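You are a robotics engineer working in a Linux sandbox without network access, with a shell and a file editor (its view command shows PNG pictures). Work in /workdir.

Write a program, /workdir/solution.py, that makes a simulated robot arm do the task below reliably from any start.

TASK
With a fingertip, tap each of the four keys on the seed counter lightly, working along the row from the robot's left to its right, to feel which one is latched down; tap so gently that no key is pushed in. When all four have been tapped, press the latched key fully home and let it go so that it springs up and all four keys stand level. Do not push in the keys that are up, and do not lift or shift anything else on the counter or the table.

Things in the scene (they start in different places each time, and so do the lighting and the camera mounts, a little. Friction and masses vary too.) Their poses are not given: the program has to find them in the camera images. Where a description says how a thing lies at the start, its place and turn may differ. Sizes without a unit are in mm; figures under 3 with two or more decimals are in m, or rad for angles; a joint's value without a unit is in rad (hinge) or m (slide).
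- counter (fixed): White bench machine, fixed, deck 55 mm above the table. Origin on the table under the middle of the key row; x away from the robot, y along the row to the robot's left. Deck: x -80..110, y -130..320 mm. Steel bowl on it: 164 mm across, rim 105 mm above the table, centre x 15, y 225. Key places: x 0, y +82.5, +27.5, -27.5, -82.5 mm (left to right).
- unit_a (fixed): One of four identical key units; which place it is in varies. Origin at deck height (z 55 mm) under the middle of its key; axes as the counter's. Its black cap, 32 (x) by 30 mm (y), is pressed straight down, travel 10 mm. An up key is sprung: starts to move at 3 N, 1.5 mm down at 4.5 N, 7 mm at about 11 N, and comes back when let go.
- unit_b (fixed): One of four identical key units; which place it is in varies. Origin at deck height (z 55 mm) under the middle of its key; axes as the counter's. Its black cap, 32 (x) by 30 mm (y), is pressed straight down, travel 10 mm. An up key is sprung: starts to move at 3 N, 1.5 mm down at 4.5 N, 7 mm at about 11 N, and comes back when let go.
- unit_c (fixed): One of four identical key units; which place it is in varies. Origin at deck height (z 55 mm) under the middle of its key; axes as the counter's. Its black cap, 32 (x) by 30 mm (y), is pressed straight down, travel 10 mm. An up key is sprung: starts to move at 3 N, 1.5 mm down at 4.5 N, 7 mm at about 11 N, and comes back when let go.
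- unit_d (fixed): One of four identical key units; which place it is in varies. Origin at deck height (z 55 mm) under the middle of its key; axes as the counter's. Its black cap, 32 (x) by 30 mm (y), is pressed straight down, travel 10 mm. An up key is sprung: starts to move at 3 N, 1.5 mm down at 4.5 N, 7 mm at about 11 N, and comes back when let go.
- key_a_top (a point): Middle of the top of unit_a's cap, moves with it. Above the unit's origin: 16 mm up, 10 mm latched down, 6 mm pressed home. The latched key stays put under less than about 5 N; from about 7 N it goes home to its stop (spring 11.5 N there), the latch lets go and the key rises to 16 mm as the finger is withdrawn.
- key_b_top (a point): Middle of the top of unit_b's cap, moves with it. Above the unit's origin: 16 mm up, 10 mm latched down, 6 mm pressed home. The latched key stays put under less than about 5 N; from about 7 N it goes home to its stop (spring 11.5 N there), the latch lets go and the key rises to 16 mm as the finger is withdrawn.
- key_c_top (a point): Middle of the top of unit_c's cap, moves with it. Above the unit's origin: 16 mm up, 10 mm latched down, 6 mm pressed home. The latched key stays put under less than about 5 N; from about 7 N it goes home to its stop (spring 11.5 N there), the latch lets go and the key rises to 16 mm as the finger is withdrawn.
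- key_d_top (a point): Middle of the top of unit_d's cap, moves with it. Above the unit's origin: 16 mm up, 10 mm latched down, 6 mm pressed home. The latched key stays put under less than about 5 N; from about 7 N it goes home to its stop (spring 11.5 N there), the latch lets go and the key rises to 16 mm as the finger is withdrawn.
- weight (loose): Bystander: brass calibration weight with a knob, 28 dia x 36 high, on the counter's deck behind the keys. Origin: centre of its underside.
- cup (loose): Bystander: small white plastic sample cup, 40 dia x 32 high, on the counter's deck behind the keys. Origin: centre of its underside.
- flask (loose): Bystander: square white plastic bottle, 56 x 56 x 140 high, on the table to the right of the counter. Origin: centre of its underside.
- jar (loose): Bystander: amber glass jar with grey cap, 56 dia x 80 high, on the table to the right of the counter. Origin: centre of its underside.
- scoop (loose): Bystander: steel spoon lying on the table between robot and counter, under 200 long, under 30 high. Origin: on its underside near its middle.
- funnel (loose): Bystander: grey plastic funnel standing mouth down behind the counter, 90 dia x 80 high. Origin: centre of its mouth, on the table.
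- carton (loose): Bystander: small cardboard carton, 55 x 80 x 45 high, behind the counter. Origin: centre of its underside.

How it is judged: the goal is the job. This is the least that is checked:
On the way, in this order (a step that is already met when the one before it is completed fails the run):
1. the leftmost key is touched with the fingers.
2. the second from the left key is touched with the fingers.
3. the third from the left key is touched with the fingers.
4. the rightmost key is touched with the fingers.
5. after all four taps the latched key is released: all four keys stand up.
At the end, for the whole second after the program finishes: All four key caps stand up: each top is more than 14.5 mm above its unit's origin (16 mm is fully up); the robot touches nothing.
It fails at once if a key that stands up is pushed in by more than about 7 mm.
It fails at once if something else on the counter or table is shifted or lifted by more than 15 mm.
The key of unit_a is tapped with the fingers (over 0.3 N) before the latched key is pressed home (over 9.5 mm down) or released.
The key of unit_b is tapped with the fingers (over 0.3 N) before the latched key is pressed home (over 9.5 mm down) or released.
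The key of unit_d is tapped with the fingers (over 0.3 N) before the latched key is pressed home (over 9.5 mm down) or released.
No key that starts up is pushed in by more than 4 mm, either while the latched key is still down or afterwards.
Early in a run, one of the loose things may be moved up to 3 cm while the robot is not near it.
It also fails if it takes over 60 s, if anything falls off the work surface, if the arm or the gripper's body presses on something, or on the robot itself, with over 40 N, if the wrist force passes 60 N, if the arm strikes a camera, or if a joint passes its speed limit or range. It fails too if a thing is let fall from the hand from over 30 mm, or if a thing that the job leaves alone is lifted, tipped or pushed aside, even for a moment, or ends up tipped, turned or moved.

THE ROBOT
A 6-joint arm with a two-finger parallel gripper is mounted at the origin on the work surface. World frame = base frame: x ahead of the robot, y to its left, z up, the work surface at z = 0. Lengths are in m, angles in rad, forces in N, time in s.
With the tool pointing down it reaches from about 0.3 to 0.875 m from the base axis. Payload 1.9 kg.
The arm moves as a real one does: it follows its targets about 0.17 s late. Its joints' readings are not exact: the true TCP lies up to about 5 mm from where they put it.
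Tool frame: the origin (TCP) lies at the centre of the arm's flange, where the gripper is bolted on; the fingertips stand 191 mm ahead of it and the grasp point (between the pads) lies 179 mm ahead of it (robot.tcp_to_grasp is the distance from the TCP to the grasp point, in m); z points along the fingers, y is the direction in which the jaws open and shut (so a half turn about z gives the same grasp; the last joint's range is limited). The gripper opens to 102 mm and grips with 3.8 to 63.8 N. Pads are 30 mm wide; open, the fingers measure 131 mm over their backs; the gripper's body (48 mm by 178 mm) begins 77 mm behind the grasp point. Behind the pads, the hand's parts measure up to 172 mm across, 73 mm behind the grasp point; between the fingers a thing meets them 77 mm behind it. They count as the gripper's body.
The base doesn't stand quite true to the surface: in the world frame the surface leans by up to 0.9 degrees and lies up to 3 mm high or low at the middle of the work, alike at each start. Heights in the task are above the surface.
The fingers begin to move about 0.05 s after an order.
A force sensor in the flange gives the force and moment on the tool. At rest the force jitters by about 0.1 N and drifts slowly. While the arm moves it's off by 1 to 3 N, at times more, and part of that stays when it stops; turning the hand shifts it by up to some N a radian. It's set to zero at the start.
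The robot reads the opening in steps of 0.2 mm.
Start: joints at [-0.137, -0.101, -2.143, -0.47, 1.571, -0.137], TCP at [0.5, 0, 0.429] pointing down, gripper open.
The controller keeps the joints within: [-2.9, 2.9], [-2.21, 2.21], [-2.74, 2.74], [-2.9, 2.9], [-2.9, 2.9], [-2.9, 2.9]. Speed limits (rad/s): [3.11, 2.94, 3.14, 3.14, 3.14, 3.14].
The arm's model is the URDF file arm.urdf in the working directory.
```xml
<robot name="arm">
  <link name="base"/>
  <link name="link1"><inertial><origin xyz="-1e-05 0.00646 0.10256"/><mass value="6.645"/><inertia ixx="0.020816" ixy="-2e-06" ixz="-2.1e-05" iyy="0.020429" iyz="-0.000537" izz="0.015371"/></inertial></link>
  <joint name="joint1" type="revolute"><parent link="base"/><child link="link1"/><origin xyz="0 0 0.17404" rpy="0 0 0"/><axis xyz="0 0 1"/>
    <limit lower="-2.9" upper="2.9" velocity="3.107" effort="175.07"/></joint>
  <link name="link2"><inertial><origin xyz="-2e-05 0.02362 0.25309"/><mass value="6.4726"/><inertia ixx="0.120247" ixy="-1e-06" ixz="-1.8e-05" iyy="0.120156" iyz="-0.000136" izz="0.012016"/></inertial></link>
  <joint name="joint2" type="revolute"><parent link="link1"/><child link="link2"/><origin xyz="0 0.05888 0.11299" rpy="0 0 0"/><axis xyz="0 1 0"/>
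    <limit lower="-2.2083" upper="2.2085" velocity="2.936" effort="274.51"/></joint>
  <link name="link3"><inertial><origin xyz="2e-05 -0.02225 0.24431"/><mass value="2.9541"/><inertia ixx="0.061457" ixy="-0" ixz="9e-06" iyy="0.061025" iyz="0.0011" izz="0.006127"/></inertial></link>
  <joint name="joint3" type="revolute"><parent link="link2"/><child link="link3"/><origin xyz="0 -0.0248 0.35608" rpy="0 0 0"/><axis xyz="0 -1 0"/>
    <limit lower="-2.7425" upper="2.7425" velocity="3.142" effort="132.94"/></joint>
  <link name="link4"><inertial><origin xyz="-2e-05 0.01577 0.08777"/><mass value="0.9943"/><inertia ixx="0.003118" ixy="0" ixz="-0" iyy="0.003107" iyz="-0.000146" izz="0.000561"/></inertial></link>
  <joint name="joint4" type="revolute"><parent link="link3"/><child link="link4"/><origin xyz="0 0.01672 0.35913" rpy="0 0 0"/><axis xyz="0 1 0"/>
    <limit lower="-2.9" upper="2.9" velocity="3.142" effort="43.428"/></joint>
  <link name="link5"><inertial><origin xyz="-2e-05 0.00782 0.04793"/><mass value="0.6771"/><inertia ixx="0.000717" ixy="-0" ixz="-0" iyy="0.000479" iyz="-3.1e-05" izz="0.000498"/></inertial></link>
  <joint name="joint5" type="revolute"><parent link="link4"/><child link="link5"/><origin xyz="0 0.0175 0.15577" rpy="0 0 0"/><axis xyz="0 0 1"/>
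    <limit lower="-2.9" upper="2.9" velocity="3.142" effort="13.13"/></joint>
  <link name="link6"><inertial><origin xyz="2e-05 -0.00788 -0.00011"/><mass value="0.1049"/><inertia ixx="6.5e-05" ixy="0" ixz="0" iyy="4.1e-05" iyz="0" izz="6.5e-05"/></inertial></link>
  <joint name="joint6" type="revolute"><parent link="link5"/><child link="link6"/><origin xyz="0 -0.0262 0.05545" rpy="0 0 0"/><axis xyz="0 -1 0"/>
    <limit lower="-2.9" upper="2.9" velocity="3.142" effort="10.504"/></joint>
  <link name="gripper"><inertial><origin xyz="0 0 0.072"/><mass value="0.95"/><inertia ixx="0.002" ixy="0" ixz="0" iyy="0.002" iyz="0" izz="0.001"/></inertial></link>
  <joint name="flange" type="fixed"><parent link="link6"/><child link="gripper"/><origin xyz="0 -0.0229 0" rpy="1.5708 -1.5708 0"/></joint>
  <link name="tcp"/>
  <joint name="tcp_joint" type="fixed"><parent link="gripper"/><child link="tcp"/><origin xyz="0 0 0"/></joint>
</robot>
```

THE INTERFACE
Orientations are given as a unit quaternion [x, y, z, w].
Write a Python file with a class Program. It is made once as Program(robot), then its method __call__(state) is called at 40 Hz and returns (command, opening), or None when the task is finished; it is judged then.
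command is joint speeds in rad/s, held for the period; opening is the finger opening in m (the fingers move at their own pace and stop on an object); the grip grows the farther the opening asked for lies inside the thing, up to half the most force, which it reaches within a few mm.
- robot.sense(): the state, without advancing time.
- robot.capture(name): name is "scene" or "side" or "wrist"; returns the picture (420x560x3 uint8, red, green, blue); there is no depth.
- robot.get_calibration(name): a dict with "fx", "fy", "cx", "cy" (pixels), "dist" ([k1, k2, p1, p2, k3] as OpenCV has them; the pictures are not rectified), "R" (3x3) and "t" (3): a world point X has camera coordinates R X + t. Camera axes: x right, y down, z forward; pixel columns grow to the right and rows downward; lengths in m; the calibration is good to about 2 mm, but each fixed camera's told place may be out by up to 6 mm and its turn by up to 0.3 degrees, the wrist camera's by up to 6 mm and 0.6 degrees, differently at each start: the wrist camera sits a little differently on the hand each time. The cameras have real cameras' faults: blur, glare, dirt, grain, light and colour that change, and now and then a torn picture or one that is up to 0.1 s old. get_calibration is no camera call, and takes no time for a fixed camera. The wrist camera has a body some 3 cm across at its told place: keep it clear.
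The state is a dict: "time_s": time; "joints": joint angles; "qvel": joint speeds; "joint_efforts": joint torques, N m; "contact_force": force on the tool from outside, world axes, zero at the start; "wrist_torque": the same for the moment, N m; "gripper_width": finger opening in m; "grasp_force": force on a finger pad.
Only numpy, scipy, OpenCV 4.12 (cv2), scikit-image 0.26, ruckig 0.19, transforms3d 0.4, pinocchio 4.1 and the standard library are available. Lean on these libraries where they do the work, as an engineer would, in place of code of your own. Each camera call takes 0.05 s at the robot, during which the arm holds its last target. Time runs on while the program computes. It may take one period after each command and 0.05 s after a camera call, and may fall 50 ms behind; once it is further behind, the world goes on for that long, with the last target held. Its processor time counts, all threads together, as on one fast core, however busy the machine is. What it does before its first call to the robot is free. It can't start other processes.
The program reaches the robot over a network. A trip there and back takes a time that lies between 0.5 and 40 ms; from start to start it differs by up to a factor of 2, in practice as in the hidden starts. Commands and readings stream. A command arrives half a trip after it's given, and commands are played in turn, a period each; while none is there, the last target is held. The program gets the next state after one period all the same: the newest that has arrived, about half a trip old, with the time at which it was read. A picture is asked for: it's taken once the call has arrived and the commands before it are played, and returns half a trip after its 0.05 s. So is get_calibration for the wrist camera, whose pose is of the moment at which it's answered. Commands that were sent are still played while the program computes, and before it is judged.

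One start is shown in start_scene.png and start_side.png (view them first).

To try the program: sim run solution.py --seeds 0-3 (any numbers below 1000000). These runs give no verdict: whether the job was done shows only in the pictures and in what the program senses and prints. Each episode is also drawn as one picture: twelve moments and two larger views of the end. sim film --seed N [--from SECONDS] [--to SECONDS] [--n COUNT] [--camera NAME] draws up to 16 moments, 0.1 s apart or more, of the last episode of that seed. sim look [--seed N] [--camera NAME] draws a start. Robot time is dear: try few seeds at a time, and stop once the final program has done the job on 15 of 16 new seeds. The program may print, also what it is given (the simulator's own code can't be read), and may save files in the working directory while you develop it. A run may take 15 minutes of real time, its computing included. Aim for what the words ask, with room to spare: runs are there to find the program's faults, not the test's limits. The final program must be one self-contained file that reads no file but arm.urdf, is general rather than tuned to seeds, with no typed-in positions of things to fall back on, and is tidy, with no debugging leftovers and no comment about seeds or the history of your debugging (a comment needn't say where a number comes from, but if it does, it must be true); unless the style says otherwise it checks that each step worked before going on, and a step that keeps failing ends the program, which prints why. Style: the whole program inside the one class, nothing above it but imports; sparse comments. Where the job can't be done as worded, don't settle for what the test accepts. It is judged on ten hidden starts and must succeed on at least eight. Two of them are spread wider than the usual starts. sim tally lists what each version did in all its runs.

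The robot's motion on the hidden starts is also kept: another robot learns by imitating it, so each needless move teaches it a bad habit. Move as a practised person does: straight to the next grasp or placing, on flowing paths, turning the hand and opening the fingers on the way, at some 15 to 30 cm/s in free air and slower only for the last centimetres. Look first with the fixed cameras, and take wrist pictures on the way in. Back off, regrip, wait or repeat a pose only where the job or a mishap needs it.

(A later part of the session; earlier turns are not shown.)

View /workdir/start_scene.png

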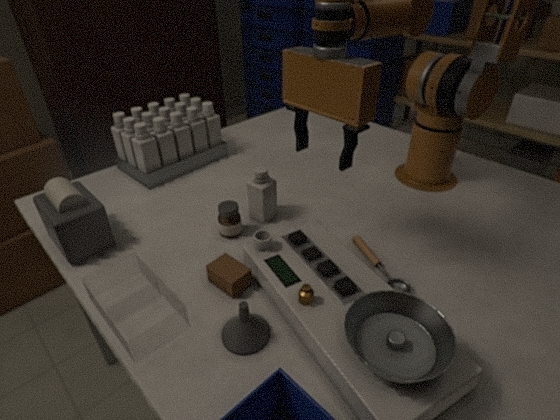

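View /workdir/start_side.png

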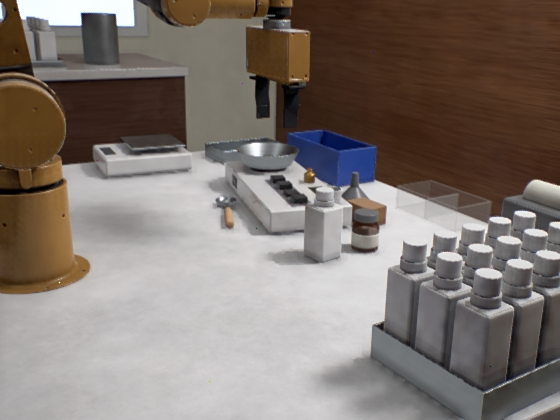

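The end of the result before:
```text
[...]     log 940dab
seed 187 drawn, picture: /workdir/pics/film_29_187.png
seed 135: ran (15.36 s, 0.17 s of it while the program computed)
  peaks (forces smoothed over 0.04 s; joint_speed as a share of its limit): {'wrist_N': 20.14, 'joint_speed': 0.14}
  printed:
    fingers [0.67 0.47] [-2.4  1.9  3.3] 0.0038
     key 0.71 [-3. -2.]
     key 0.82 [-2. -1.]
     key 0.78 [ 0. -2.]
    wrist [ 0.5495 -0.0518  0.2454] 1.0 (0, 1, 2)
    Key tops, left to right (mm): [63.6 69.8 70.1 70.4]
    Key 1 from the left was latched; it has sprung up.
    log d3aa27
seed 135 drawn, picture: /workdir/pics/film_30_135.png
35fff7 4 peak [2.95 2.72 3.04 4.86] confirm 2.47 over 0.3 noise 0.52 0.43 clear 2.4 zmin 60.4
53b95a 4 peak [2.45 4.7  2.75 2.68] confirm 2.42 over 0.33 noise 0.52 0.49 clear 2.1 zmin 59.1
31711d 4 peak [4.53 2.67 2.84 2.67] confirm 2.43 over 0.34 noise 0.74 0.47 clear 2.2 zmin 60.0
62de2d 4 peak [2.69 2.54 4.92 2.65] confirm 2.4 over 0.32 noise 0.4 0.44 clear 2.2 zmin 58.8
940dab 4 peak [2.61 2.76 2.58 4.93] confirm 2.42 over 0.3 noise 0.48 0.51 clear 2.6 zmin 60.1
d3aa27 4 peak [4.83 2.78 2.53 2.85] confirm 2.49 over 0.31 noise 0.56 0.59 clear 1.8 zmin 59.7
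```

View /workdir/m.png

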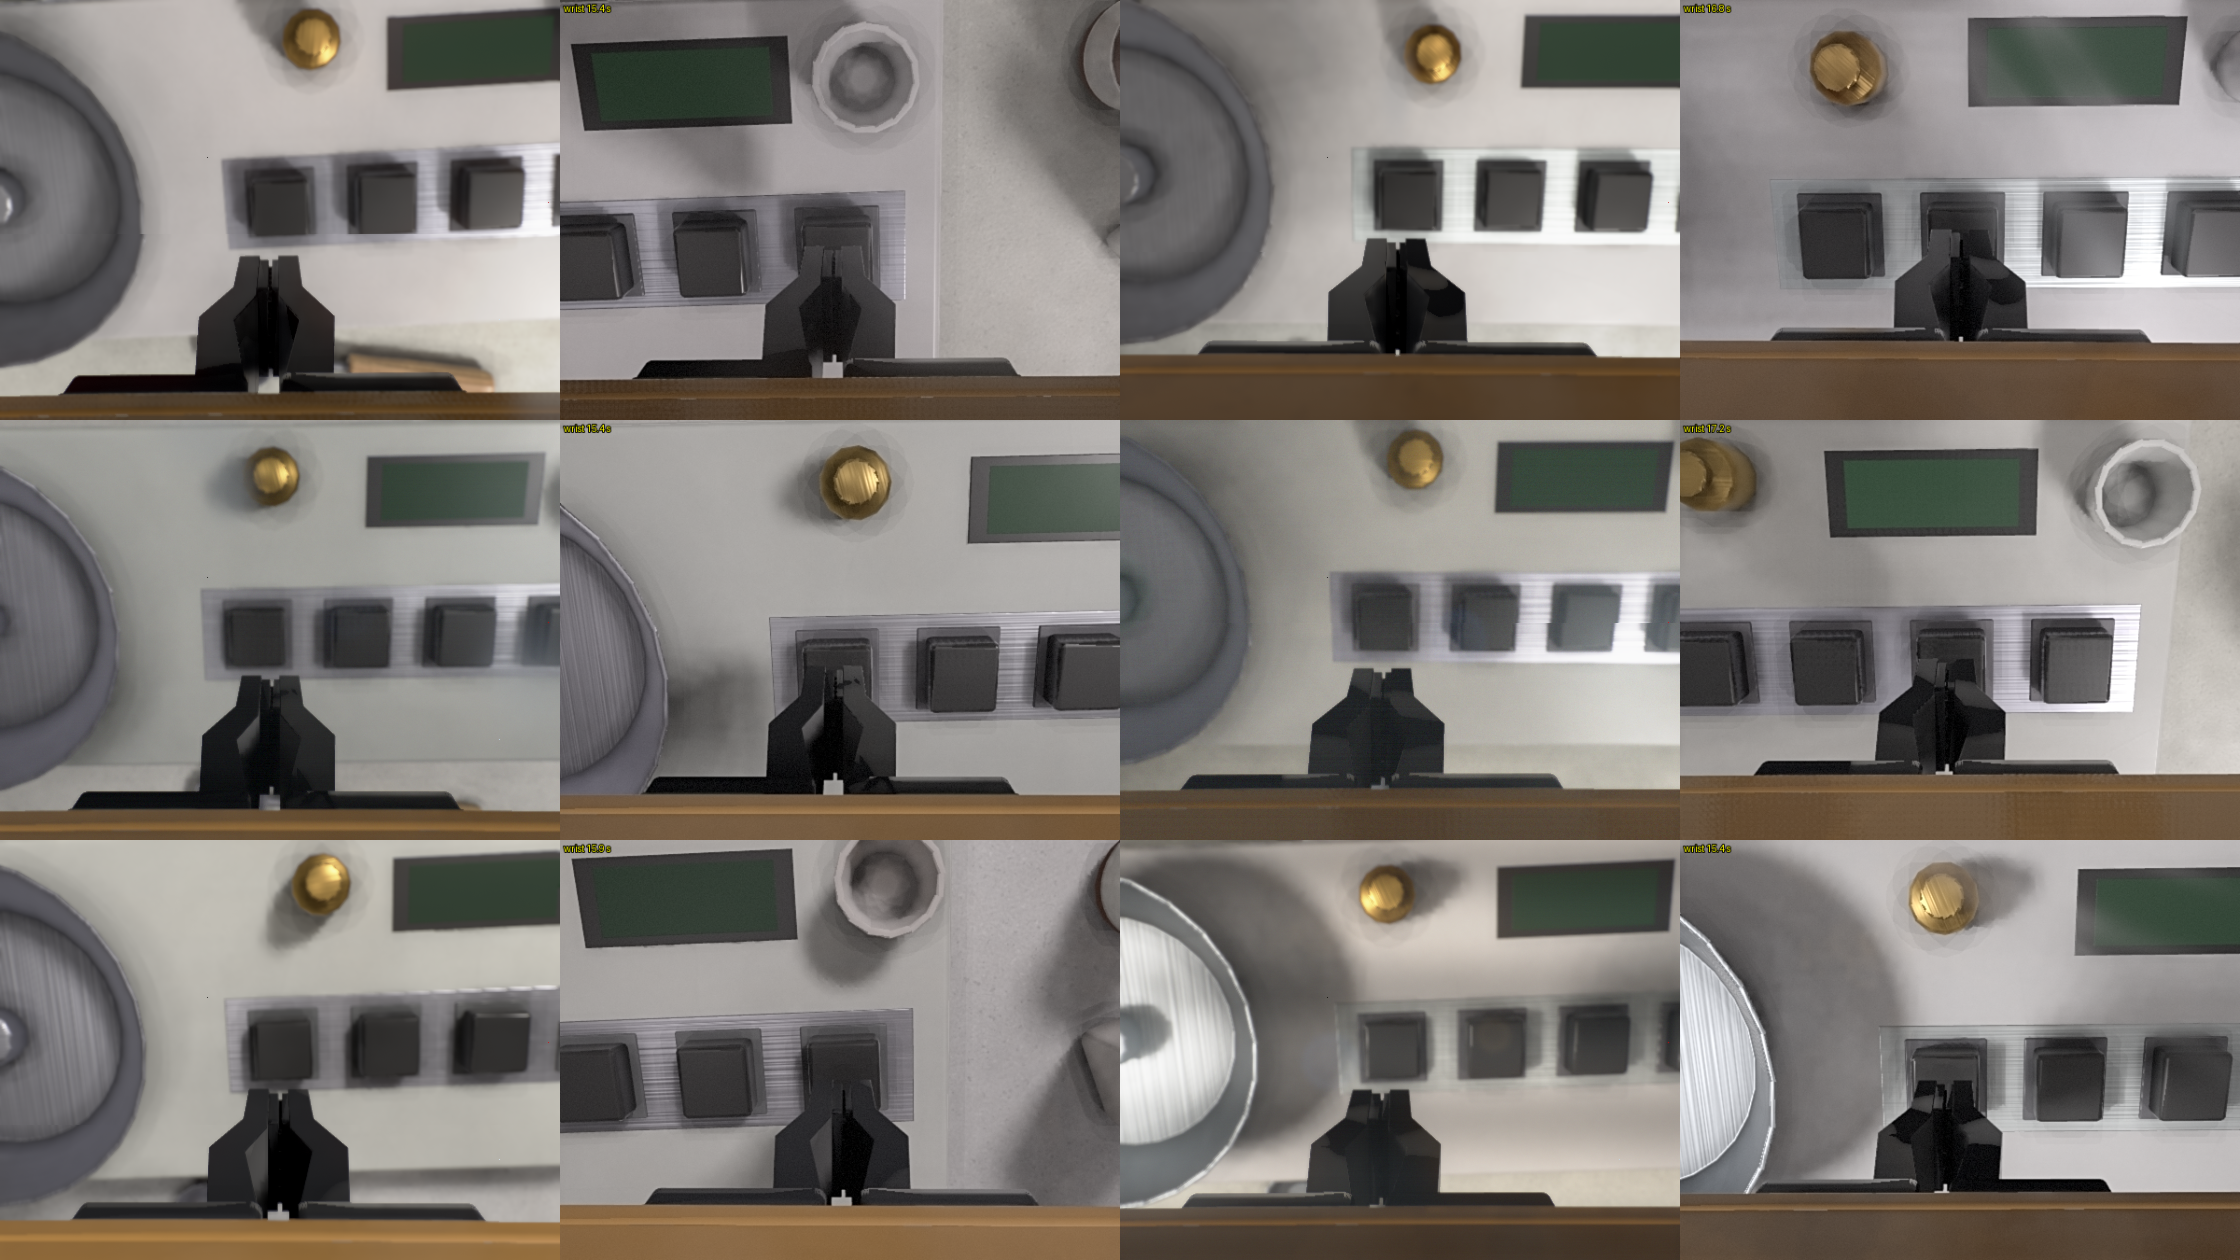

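```bash
cd /workdir; sed -i '/#DBG/d' solution.py; cat solution.py; sim run solution.py --seeds 5000-5007 | tee f1.txt
```

```text
import cv2
import numpy as np
import pinocchio as pin
from scipy.interpolate import BPoly


class Program:
    """Feels along the four keys from left to right, then releases the latched one."""

    DT = 0.025
    LAG = 0.2
    PICTURE_AGE = 0.1
    TIP = 0.191
    DECK = 0.055
    KEY_UP = 0.016
    LATCH_DEPTH = 0.006
    HOME_DEPTH = 0.010
    KEY_Y = (0.0825, 0.0275, -0.0275, -0.0825)
    # Sizes and places as (x, y) in the counter's frame.
    CAP = (0.032, 0.030)
    BEZEL = (0.040, 0.038)
    DISPLAY, DISPLAY_PLACE = (0.036, 0.090), (0.076, -0.020)
    BOWL_PLACE, BOWL_RADIUS, BOWL_RIM = (0.015, 0.225), 0.082, 0.105

    HEIGHT_DOUBT = 0.009
    STANDOFF = 0.003
    TAP_SPEED = 0.005
    LIFT_SPEED = 0.04
    TOUCH_FORCE = 1.1
    HOME_FORCE = 13.0
    TRIES = 3

    class Failed(Exception):
        pass

    def __init__(self, robot):
        cv2.setNumThreads(1)
        self.robot = robot
        self.model = pin.buildModelFromUrdf("arm.urdf")
        self.data = self.model.createData()
        self.tcp = self.model.getFrameId("tcp")
        self.forces, self.heights = [], []
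        self.steps = self.job()

    def __call__(self, state):
        self.state = state
        self.forces.append(state["contact_force"][2])
        self.heights.append(self.tip(state["joints"])[2])
        try:
            return next(self.steps), 0.0
        except StopIteration:
            return None
        except self.Failed as why:
            print("Stopped:", why)
            return None

    # The job

    def job(self):
        self.q = np.array(self.state["joints"])
        self.pose = np.append(self.tip(self.q), pin.rpy.matrixToRpy(self.flange(self.q).rotation)[2])
        self.velocity = np.zeros(4)
        self.find_counter()
        self.calibrate_wrist()
        yield from self.approach()

        tops = [(yield from self.tap(0))]
        for key in (1, 2, 3):
            # After one tap it is not yet known whether that key was the low one.
            highest = tops[0] + self.LATCH_DEPTH if key == 1 else max(tops)
            yield from self.hop(key, highest + self.STANDOFF, self.TAP_SPEED)
            tops.append((yield from self.tap(key)))
        print("Key tops, left to right (mm):", np.round(np.array(tops) * 1000, 1))

        latched, next_lowest = np.argsort(tops)[:2]
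        if not 0.6 < (tops[next_lowest] - tops[latched]) / self.LATCH_DEPTH < 1.4:
            raise self.Failed("the taps do not single out one latched key")
        if latched != 3:
            yield from self.hop(latched, max(tops) + self.STANDOFF, 0.025)
        idle = np.median(self.forces[-24:])
        for _ in range(self.TRIES):
            if (yield from self.release(latched, tops[latched], idle)):
                yield from self.glide(0.5, self.over(latched, max(tops) + 0.035), 0.0)
                print(f"Key {latched + 1} from the left was latched; it has sprung up.")
                return
        raise self.Failed("the latched key does not spring up")

    def approach(self):
        top, sink = self.DECK + self.KEY_UP, 0.13
        # A little short of the key, so that the fingers do not hide it from the wrist camera.
        above = self.over(0, top + 0.1) - [0.01, 0, 0, 0]
        yield from self.glide(max(0.85, np.linalg.norm((above - self.pose)[:3]) / 0.16), above, -sink)
        # Once the arm has caught up sideways, a late picture errs only in height.
        for _ in range(round(self.LAG / self.DT)):
            yield self.climb(-sink)
        if not any(self.refine_counter() for _ in range(self.TRIES)):
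            raise self.Failed("the wrist camera does not show the keys")
        yield from self.glide(0.8, self.over(0, top + self.HEIGHT_DOUBT), -self.TAP_SPEED)

    def tap(self, key):
        """Sinks until the key is felt and lifts off at once. Returns the height of its top."""
        floor = self.DECK + self.KEY_UP - self.LATCH_DEPTH - self.HEIGHT_DOUBT
        for _ in range(self.TRIES):
            start = self.pose[2]
            while True:
                idle = np.median(self.forces[-16:-2])
                settled = self.heights[-1] < start - 0.0003
                if self.forces[-1] - idle > self.TOUCH_FORCE * (1 if settled else 2.5):
                    break
                if self.heights[-1] < floor:
                    yield from self.glide(0.6, self.over(key, floor + 0.05), 0.0)
                    raise self.Failed(f"key {key + 1} was not felt")
                yield self.climb(-self.TAP_SPEED)
            top = self.heights[-1]
            for _ in range(4):
                yield self.climb(self.LIFT_SPEED)
            # A real touch lasts while the lagging arm turns round; sensor noise does not.
            if np.median(self.forces[-4:]) - idle > 1.3 * self.TOUCH_FORCE:
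                return top
            yield from self.glide(0.4, self.over(key, top + 0.001), -self.TAP_SPEED)
        raise self.Failed(f"no clear touch on key {key + 1}")

    def release(self, key, top, idle):
        """Presses the latched key to its stop and lets it up. True if its spring followed the finger."""
        up = top + self.LATCH_DEPTH
        home = up - self.HOME_DEPTH
        yield from self.glide(0.75, self.over(key, home + 0.001), -0.004)
        while self.forces[-1] - idle < self.HOME_FORCE and self.heights[-1] > home - 0.002:
            yield self.climb(-0.004)
        mark = len(self.forces)
        while self.heights[-1] < up - 0.001:
            yield self.climb(0.025)
        above_latch = np.array(self.heights[mark:]) > top + 0.002
        return np.median(np.array(self.forces[mark:])[above_latch]) - idle > 2.5

    # Motion. A pose is the fingertips' x, y, z and the hand's yaw.

    def flange(self, q):
        pin.framesForwardKinematics(self.model, self.data, np.asarray(q))
        return self.data.oMf[self.tcp].copy()

    def tip(self, q):
        return self.flange(q).act(np.array([0, 0, self.TIP]))

    def over(self, key, z):
        x, y, yaw = self.counter
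        return np.array([x - self.KEY_Y[key] * np.sin(yaw), y + self.KEY_Y[key] * np.cos(yaw), z, yaw])

    def step(self, pose):
        """Joint speeds that bring the arm's target to the pose in one period."""
        goal = pin.SE3(pin.rpy.rpyToMatrix(np.pi, 0, pose[3]), pose[:3] + [0, 0, self.TIP])
        q = self.q.copy()
        for _ in range(3):
            error = pin.log6(self.flange(q).actInv(goal)).vector
            q += np.linalg.solve(pin.computeFrameJacobian(self.model, self.data, q, self.tcp), error)
        speeds = (q - self.q) / self.DT
        speeds /= max(1.0, np.abs(speeds).max() / 2.0)
        self.q = self.q + speeds * self.DT
        self.velocity, self.pose = (pose - self.pose) / self.DT, pose
        return speeds

    def climb(self, speed):
        return self.step(self.pose + [0, 0, speed * self.DT, 0])

    def glide(self, seconds, goal, end_climb, arch=0.0):
        """Quintic path from the present pose and speed that ends moving vertically."""
        count = round(seconds / self.DT)
        rest = np.zeros(4)
        ends = [[self.pose, self.velocity, rest], [goal, np.array([0, 0, end_climb, 0]), rest]]
        path = BPoly.from_derivatives([0, count * self.DT], ends)
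        for s in np.arange(1, count + 1) / count:
            yield self.step(path(s * count * self.DT) + [0, 0, arch * (4 * s * (1 - s)) ** 3, 0])

    def hop(self, key, z, sink):
        goal = self.over(key, z)
        distance = np.linalg.norm((goal - self.pose)[:2])
        yield from self.glide(0.4 + distance / 0.21, goal, -sink, arch=0.04 * distance)

    # Vision

    @staticmethod
    def project(cal, points):
        p = points @ np.asarray(cal["R"]).T + cal["t"]
        u = p[..., :2] / p[..., 2:]
        r2 = (u * u).sum(-1, keepdims=True)
        k1, k2, _, _, k3 = cal["dist"]
        return u * (1 + r2 * (k1 + r2 * (k2 + r2 * k3))) * [cal["fx"], cal["fy"]] + [cal["cx"], cal["cy"]]

    @staticmethod
    def turn(yaw):
        return np.array([[np.cos(yaw), -np.sin(yaw)], [np.sin(yaw), np.cos(yaw)]])

    @staticmethod
    def corners(size):
        return np.array([[1, 1], [1, -1], [-1, -1], [-1, 1]]) * size / 2

    @staticmethod
    def paint(canvas, pixels, shade):
        hull = cv2.convexHull(np.round(pixels * 16).astype(np.int32))
        cv2.fillConvexPoly(canvas, hull, shade, cv2.LINE_8, 4)

    @staticmethod
    def edges(image):
        smooth = cv2.GaussianBlur(image.astype(np.float32), (0, 0), 1.2)
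        slope = np.dstack([cv2.Sobel(smooth, -1, 1, 0), cv2.Sobel(smooth, -1, 0, 1)])
        return slope / np.sqrt(np.linalg.norm(slope, axis=2, keepdims=True) + 1e-3)

    @staticmethod
    def match(view, pattern):
        """Score and (column, row) of the pattern's best place in the view."""
        scores = cv2.matchTemplate(view, pattern.astype(np.float32), cv2.TM_CCOEFF_NORMED)
        _, score, _, place = cv2.minMaxLoc(scores)
        return score, np.array(place, float)

    def picture(self, camera):
        return cv2.cvtColor(self.robot.capture(camera), cv2.COLOR_RGB2GRAY).astype(np.float32)

    def plan_view(self, grey, cal, origin, yaw, shape, cell, z):
        """The picture laid on a level plane: columns run along x and rows along y, from origin."""
        rows, columns = np.indices(shape)
        xy = origin + (np.dstack([columns, rows]) * cell) @ self.turn(yaw).T
        pixels = self.project(cal, np.dstack([xy, np.full(shape, z)])).astype(np.float32)
        return cv2.remap(grey, pixels, None, cv2.INTER_LINEAR, borderMode=cv2.BORDER_REPLICATE)

    def find_counter(self):
        """Searches the arm's reach in the scene camera for the keys, the display and the bowl."""
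        cal = self.robot.get_calibration("scene")
        cell, origin, shape = 0.0025, np.array([0.25, -0.45]), (360, 280)
        yaws = np.radians(np.arange(-40, 41, 2.5))
        frames = []
        for _ in range(self.TRIES):
            frames += [self.picture("scene") for _ in range(2)]
            grey = np.log(cv2.GaussianBlur(np.mean(frames, 0), (0, 0), 0.8) + 5)
            deck, keys, rim = (self.plan_view(grey, cal, origin, 0.0, shape, cell, z)
                               for z in (self.DECK, self.DECK + 0.004, self.BOWL_RIM))
            bowl = self.circle_scores(rim, self.BOWL_RADIUS / cell)
            scores = []
            # Each part is scored alone, as glare changes their contrast unevenly.
            for yaw in yaws:
                key = self.dark_patch_scores(keys, np.divide(self.BEZEL, cell), yaw)
                display = self.dark_patch_scores(deck, np.divide(self.DISPLAY, cell), yaw)
                parts = [(key, (0.0, y), 1 / 9) for y in self.KEY_Y]
                parts += [(display, self.DISPLAY_PLACE, 2 / 9), (bowl, self.BOWL_PLACE, 3 / 9)]
                scores.append(sum(
                    weight * cv2.warpAffine(part, np.c_[np.eye(2), -self.turn(yaw) @ place / cell], shape[::-1])
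                    for part, place, weight in parts))
            best = np.max(scores, 0)
            _, score, _, (column, row) = cv2.minMaxLoc(best)
            rival = cv2.circle(best, (column, row), 12, 0, -1).max()
            if score > 0.38 and score > rival + 0.04:
                yaw = yaws[np.argmax([layer[row, column] for layer in scores])]
                self.counter = [*(origin + np.array([column, row]) * cell), yaw]
                return
        raise self.Failed("the scene camera does not show the counter clearly")

    def dark_patch_scores(self, view, size, yaw):
        outline = self.corners(size) @ self.turn(yaw).T
        w, h = (int(np.ceil(v)) + 4 for v in outline.max(0))
        pattern = np.full((2 * h + 1, 2 * w + 1), 200, np.uint8)
        self.paint(pattern, outline + (w, h), 0)
        padded = cv2.copyMakeBorder(view, h, h, w, w, cv2.BORDER_REPLICATE)
        return cv2.matchTemplate(padded, pattern.astype(np.float32), cv2.TM_CCOEFF_NORMED)

    def circle_scores(self, view, radius):
        def unsigned(slope):
            doubled = np.abs(slope) * np.exp(2j * np.angle(slope))
            return np.dstack([doubled.real, doubled.imag]).astype(np.float32)

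        h = round(radius) + 5
        rows, columns = np.mgrid[-h:h + 1, -h:h + 1]
        spoke = columns + 1j * rows
        ring = np.exp(1j * np.angle(spoke) - 0.5 * ((np.abs(spoke) - radius) / 1.5) ** 2)
        padded = cv2.copyMakeBorder(unsigned(self.edges(view) @ [1, 1j]), h, h, h, h, cv2.BORDER_CONSTANT)
        return cv2.dilate(cv2.matchTemplate(padded, unsigned(ring), cv2.TM_CCORR_NORMED), np.ones((5, 5)))

    def calibrate_wrist(self):
        """Places the wrist camera on the hand, corrected by where it sees the open fingertips."""
        cal = self.robot.get_calibration("wrist")
        mount = pin.SE3(np.array(cal["R"]), np.array(cal["t"])) * self.flange(self.q)
        self.wrist = dict(cal, R=mount.rotation.copy(), t=mount.translation.copy())
        gap, size, reach = self.state["gripper_width"] / 2, 70, 28
        view = self.edges(np.log(self.picture("wrist") + 20))
        told, seen, scores = [], [], []
        for side in (-1, 1):
            finger = np.array([[x, side * (gap + y), self.TIP - z]
                               for x in (-0.015, 0.015) for y in (0, 0.010) for z in (0, 0.03)])
            tip = self.project(self.wrist, np.array([0.015, side * (gap + 0.005), self.TIP]))
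            u, v = np.round(tip).astype(int) - (size // 2, 10)
            pattern = np.full((size, size), 200, np.uint8)
            self.paint(pattern, self.project(self.wrist, finger) - (u, v), 0)
            window = view[v - reach:v + size + reach, u - reach:u + size + reach]
            score, place = self.match(window, self.edges(pattern))
            told.append(tip)
            seen.append(tip + place - reach)
            scores.append(score)
        told, seen = [(np.array(p) - [cal["cx"], cal["cy"]]) / cal["fx"] for p in (told, seen)]
        depth = mount.act(np.array([0.015, 0, self.TIP]))[2]
        true_depth = depth * np.linalg.norm(told[1] - told[0]) / np.linalg.norm(seen[1] - seen[0])
        shift = np.append(seen.mean(0), 1) * true_depth - np.append(told.mean(0), 1) * depth
        skew = np.ptp((seen - told)[:, 1])
        if min(scores) > 0.3 and np.abs(shift).max() < 0.01 and skew < 0.015:
            self.wrist["t"] += shift
        else:
            print("Fingertips unclear in the wrist picture; using the camera's told place.")

    def refine_counter(self):
        """Measures the row in a wrist picture taken above the first key. True if it was found."""
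        grey = np.log(self.picture("wrist") + 20)
        now = self.robot.sense()
        hand = self.flange(np.array(now["joints"]) - self.PICTURE_AGE * np.array(now["qvel"]))
        camera = pin.SE3(self.wrist["R"], self.wrist["t"]) * hand.inverse()
        cal = dict(self.wrist, R=camera.rotation, t=camera.translation)
        eye = camera.inverse().translation
        yaw, cell, half, reach = self.counter[2], 0.001, 26, 24
        turn = self.turn(yaw)
        seen = {}
        for key in range(3):
            centre = self.over(key, 0)[:2]
            origin = centre - turn @ np.full(2, (half + reach) * cell)
            view = self.plan_view(grey, cal, origin, yaw, (2 * (half + reach) + 1,) * 2, cell, self.DECK)
            below_eye = (eye[:2] - centre) @ turn
            cap = below_eye + (self.corners(self.CAP) - below_eye) / (1 - self.KEY_UP / (eye[2] - self.DECK))
            pattern = np.full((2 * half + 1,) * 2, 200, np.uint8)
            self.paint(pattern, self.corners(self.BEZEL) / cell + half, 60)
            self.paint(pattern, cap / cell + half, 40)
            score, place = self.match(self.edges(view), self.edges(pattern))
            if score > 0.45:
                seen[key] = complex(*(centre + turn @ (place - reach) * cell))
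        for keys in ((0, 1, 2), (0, 2), (1, 2), (0, 1)):
            if not set(keys) <= set(seen):
                continue
            places, points = 1j * np.take(self.KEY_Y, keys), np.array([seen[key] for key in keys])
            gain, middle = np.polyfit(places, points, 1)
            misfit = np.abs(gain * places + middle - points).max()
            if misfit < 0.002 and abs(abs(gain) - 1) < 0.1 and abs(np.angle(gain) - yaw) < 0.1:
                # The row's apparent scale takes out any error in the camera's height.
                below_eye = complex(*eye[:2])
                middle = below_eye + (middle - below_eye) / abs(gain)
                self.counter = [middle.real, middle.imag, np.angle(gain)]
                return True
        return False
seed 5000: ran (15.4 s, 0.18 s of it while the program computed)
  peaks (forces smoothed over 0.04 s; joint_speed as a share of its limit): {'wrist_N': 20.29, 'joint_speed': 0.22}
  printed:
    Key tops, left to right (mm): [69.6 69.8 69.9 64.1]
    Key 4 from the left was latched; it has sprung up.
seed 5001: ran (16.38 s, 0.2 s of it while the program computed)
  peaks (forces smoothed over 0.04 s; joint_speed as a share of its limit): {'wrist_N': 19.69, 'joint_speed': 0.17}
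  printed:
    Key tops, left to right (mm): [68.7 68.9 69.1 63.4]
    Key 4 from the left was latched; it has sprung up.
seed 5002: ran (15.63 s, 0.22 s of it while the program computed)
  peaks (forces smoothed over 0.04 s; joint_speed as a share of its limit): {'wrist_N': 19.9, 'joint_speed': 0.23}
  printed:
    Key tops, left to right (mm): [69.5 69.7 69.8 64.1]
    Key 4 from the left was latched; it has sprung up.
seed 5003: ran (16.41 s, 0.2 s of it while the program computed)
  peaks (forces smoothed over 0.04 s; joint_speed as a share of its limit): {'wrist_N': 19.41, 'joint_speed': 0.19}
  printed:
    Key tops, left to right (mm): [69.7 63.9 70.  70.3]
    Key 2 from the left was latched; it has sprung up.
seed 5004: ran (15.57 s, 0.23 s of it while the program computed)
  peaks (forces smoothed over 0.04 s; joint_speed as a share of its limit): {'wrist_N': 20.12, 'joint_speed': 0.17}
  printed:
    Key tops, left to right (mm): [63.2 69.3 69.6 69.8]
    Key 1 from the left was latched; it has sprung up.
seed 5005: ran (17.0 s, 0.22 s of it while the program computed)
  peaks (forces smoothed over 0.04 s; joint_speed as a share of its limit): {'wrist_N': 19.68, 'joint_speed': 0.16}
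  printed:
    Key tops, left to right (mm): [69.1 63.4 69.6 69.8]
    Key 2 from the left was latched; it has sprung up.
seed 5006: ran (15.33 s, 0.19 s of it while the program computed)
  peaks (forces smoothed over 0.04 s; joint_speed as a share of its limit): {'wrist_N': 19.83, 'joint_speed': 0.17}
  printed:
    Key tops, left to right (mm): [70.  70.2 70.4 64.8]
    Key 4 from the left was latched; it has sprung up.
seed 5007: ran (16.19 s, 0.2 s of it while the program computed)
  peaks (forces smoothed over 0.04 s; joint_speed as a share of its limit): {'wrist_N': 19.3, 'joint_speed': 0.21}
  printed:
    Key tops, left to right (mm): [70.1 64.5 70.6 70.9]
    Key 2 from the left was latched; it has sprung up.
seed 5000 drawn, picture: /workdir/pics/film_38_5000.png
seed 5001 drawn, picture: /workdir/pics/film_38_5001.png
seed 5002 drawn, picture: /workdir/pics/film_38_5002.png
seed 5003 drawn, picture: /workdir/pics/film_38_5003.png
seed 5004 drawn, picture: /workdir/pics/film_38_5004.png
seed 5005 drawn, picture: /workdir/pics/film_38_5005.png
seed 5006 drawn, picture: /workdir/pics/film_38_5006.png
seed 5007 drawn, picture: /workdir/pics/film_38_5007.png
8 run
```

```bash
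cd /workdir; sim run solution.py --seeds 5008-5015 | tee f2.txt | grep -v drawn; python3 - <<'E'
import re,cv2,numpy as np
F=re.findall(r'picture: (\S+)',open('f1.txt').read()+open('f2.txt').read());I=[cv2.imread(f) for f in F]
a=[cv2.resize(i[675:,:600],(480,360)) for i in I]
cv2.imwrite('m.png',np.vstack([np.hstack(a[i:i+4]) for i in range(0,16,4)]))
a=[np.hstack([cv2.resize(i[60:225,40:260],None,fx=1.2,fy=1.2),cv2.resize(i[510:675,940:1160],None,fx=1.2,fy=1.2)]) for i in I]
cv2.imwrite('m2.png',np.vstack([np.hstack(a[i:i+4]) for i in range(0,16,4)]))
E
sim tally
```

View /workdir/m.png

View /workdir/m2.png

```text
seed 5008: ran (16.0 s, 0.22 s of it while the program computed)
  peaks (forces smoothed over 0.04 s; joint_speed as a share of its limit): {'wrist_N': 20.11, 'joint_speed': 0.14}
  printed:
    Key tops, left to right (mm): [69.4 69.7 64.  70.2]
    Key 3 from the left was latched; it has sprung up.
seed 5009: ran (16.39 s, 0.18 s of it while the program computed)
  peaks (forces smoothed over 0.04 s; joint_speed as a share of its limit): {'wrist_N': 19.45, 'joint_speed': 0.21}
  printed:
    Key tops, left to right (mm): [62.9 69.  69.2 69.4]
    Key 1 from the left was latched; it has sprung up.
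seed 5010: ran (16.46 s, 0.2 s of it while the program computed)
  peaks (forces smoothed over 0.04 s; joint_speed as a share of its limit): {'wrist_N': 19.84, 'joint_speed': 0.22}
  printed:
    Key tops, left to right (mm): [69.1 63.3 69.4 69.6]
    Key 2 from the left was latched; it has sprung up.
seed 5011: ran (16.45 s, 0.17 s of it while the program computed)
  peaks (forces smoothed over 0.04 s; joint_speed as a share of its limit): {'wrist_N': 19.42, 'joint_speed': 0.25}
  printed:
    Key tops, left to right (mm): [69.  63.2 69.3 69.6]
    Key 2 from the left was latched; it has sprung up.
seed 5012: ran (15.47 s, 0.18 s of it while the program computed)
  peaks (forces smoothed over 0.04 s; joint_speed as a share of its limit): {'wrist_N': 19.52, 'joint_speed': 0.17}
  printed:
    Key tops, left to right (mm): [69.3 69.5 69.7 64.1]
    Key 4 from the left was latched; it has sprung up.
seed 5013: ran (16.07 s, 0.19 s of it while the program computed)
  peaks (forces smoothed over 0.04 s; joint_speed as a share of its limit): {'wrist_N': 19.92, 'joint_speed': 0.19}
  printed:
    Key tops, left to right (mm): [69.3 69.5 63.8 69.9]
    Key 3 from the left was latched; it has sprung up.
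seed 5014: ran (15.62 s, 0.18 s of it while the program computed)
  peaks (forces smoothed over 0.04 s; joint_speed as a share of its limit): {'wrist_N': 19.44, 'joint_speed': 0.18}
  printed:
    Fingertips unclear in the wrist picture; using the camera's told place.
    Key tops, left to right (mm): [62.8 69.  69.2 69.5]
    Key 1 from the left was latched; it has sprung up.
seed 5015: ran (16.28 s, 0.19 s of it while the program computed)
  peaks (forces smoothed over 0.04 s; joint_speed as a share of its limit): {'wrist_N': 19.97, 'joint_speed': 0.19}
  printed:
    Fingertips unclear in the wrist picture; using the camera's told place.
    Key tops, left to right (mm): [69.4 63.7 69.9 70.1]
    Key 2 from the left was latched; it has sprung up.
8 run
version 1, dev/probe.py: 8 runs, on seeds 0-7; peak wrist force 0 N, highest fall 0 mm, largest shift of a thing to be left alone 0 mm
version 2, dev/logged.py: 2 runs, on seeds 0-1; peak wrist force 22 N, highest fall 0 mm, largest shift of a thing to be left alone 0 mm
version 3, dev/logged.py: 4 runs, on seeds 2-5; peak wrist force 0 N, highest fall 0 mm, largest shift of a thing to be left alone 0 mm
version 4, dev/logged.py: 4 runs, on seeds 2-5; peak wrist force 20 N, highest fall 0 mm, largest shift of a thing to be left alone 0 mm
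version 5, dev/logged.py: 6 runs, on seeds 6-11; peak wrist force 20 N, highest fall 0 mm, largest shift of a thing to be left alone 0 mm
version 6, dev/logged.py: 6 runs, on seeds 111,128,135,156,172,187; peak wrist force 20 N, highest fall 0 mm, largest shift of a thing to be left alone 0 mm
version 7, solution.py as it stands: 16 runs, on seeds 5000-5015; peak wrist force 20 N, highest fall 0 mm, largest shift of a thing to be left alone 0 mm
```

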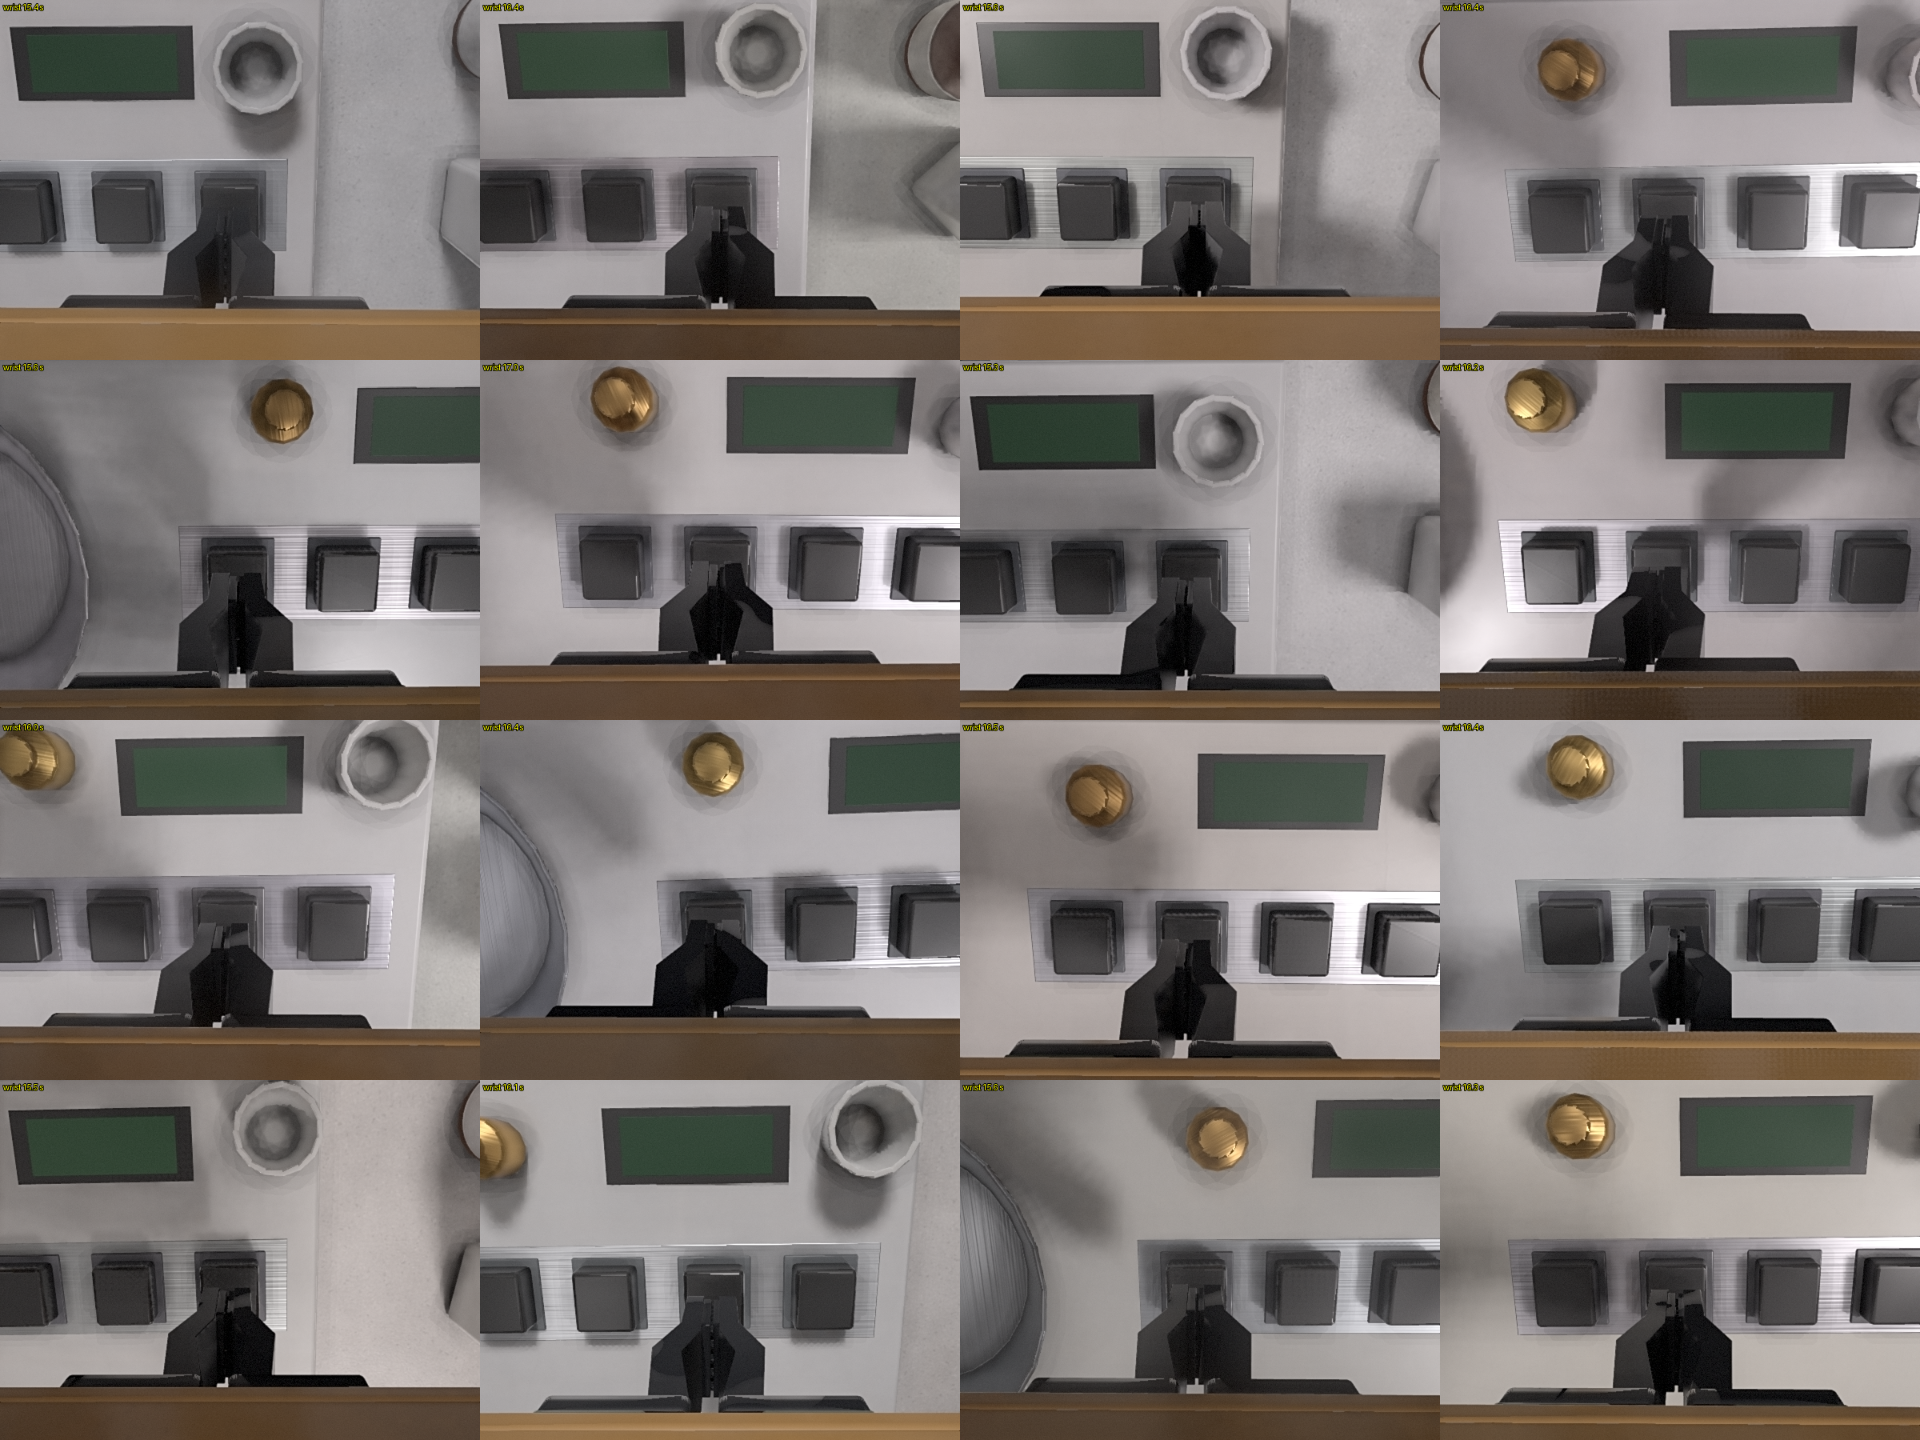

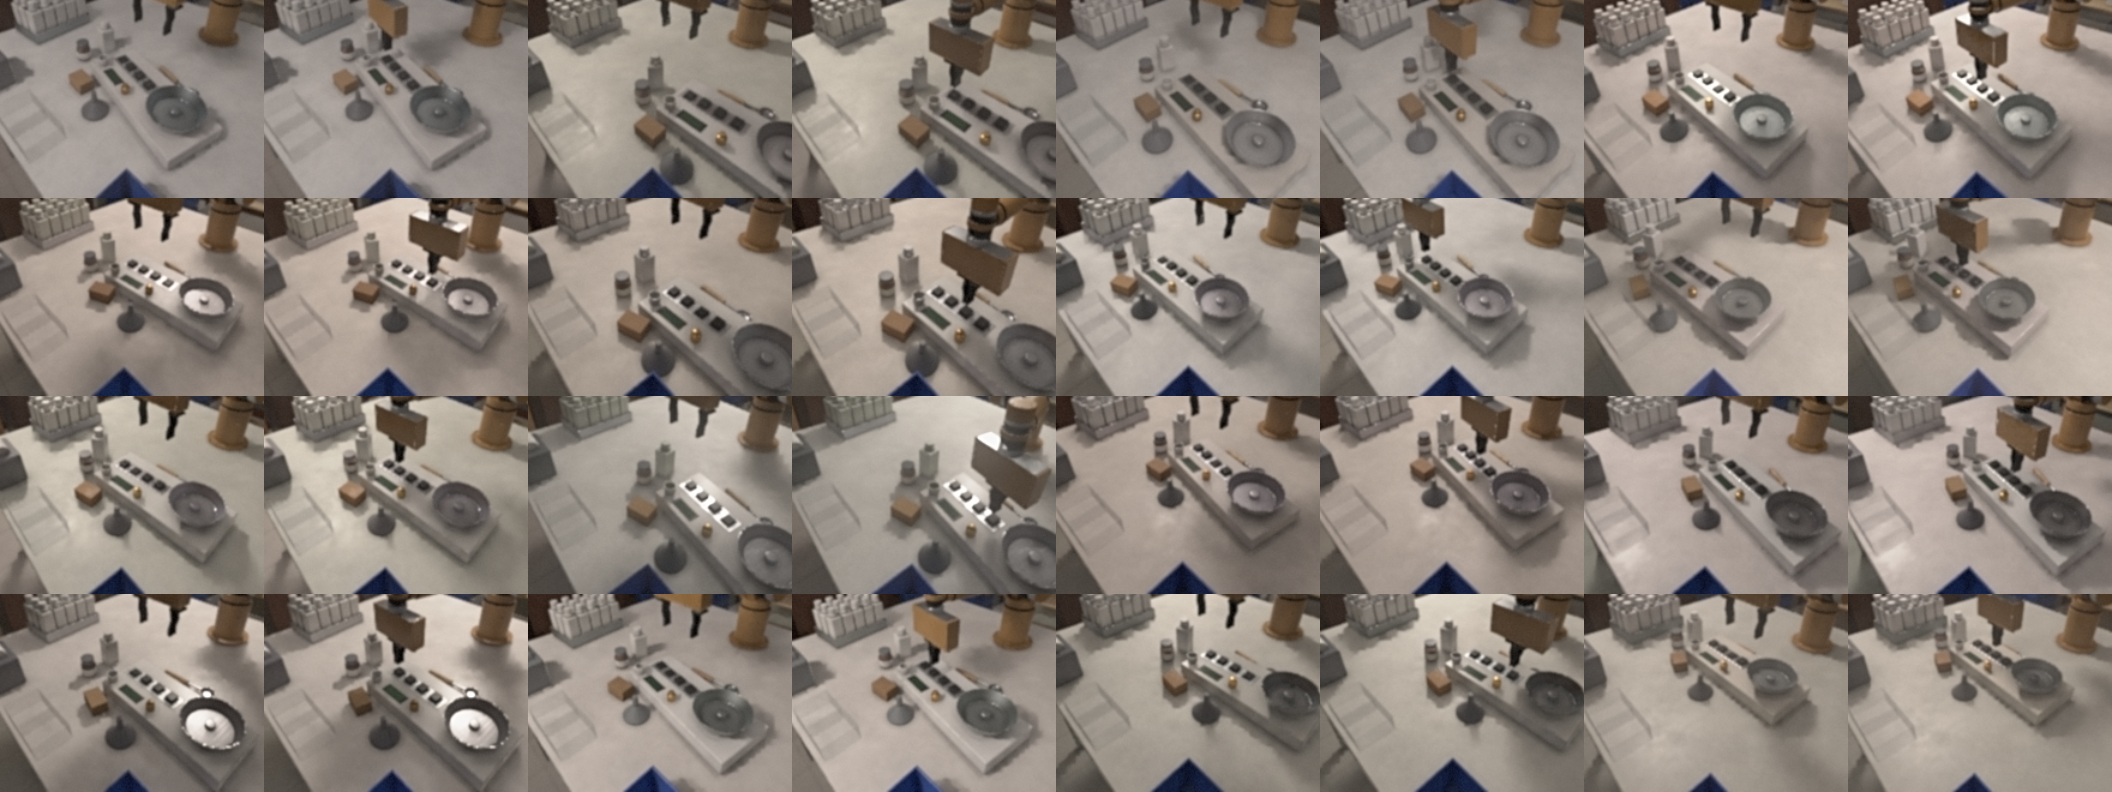

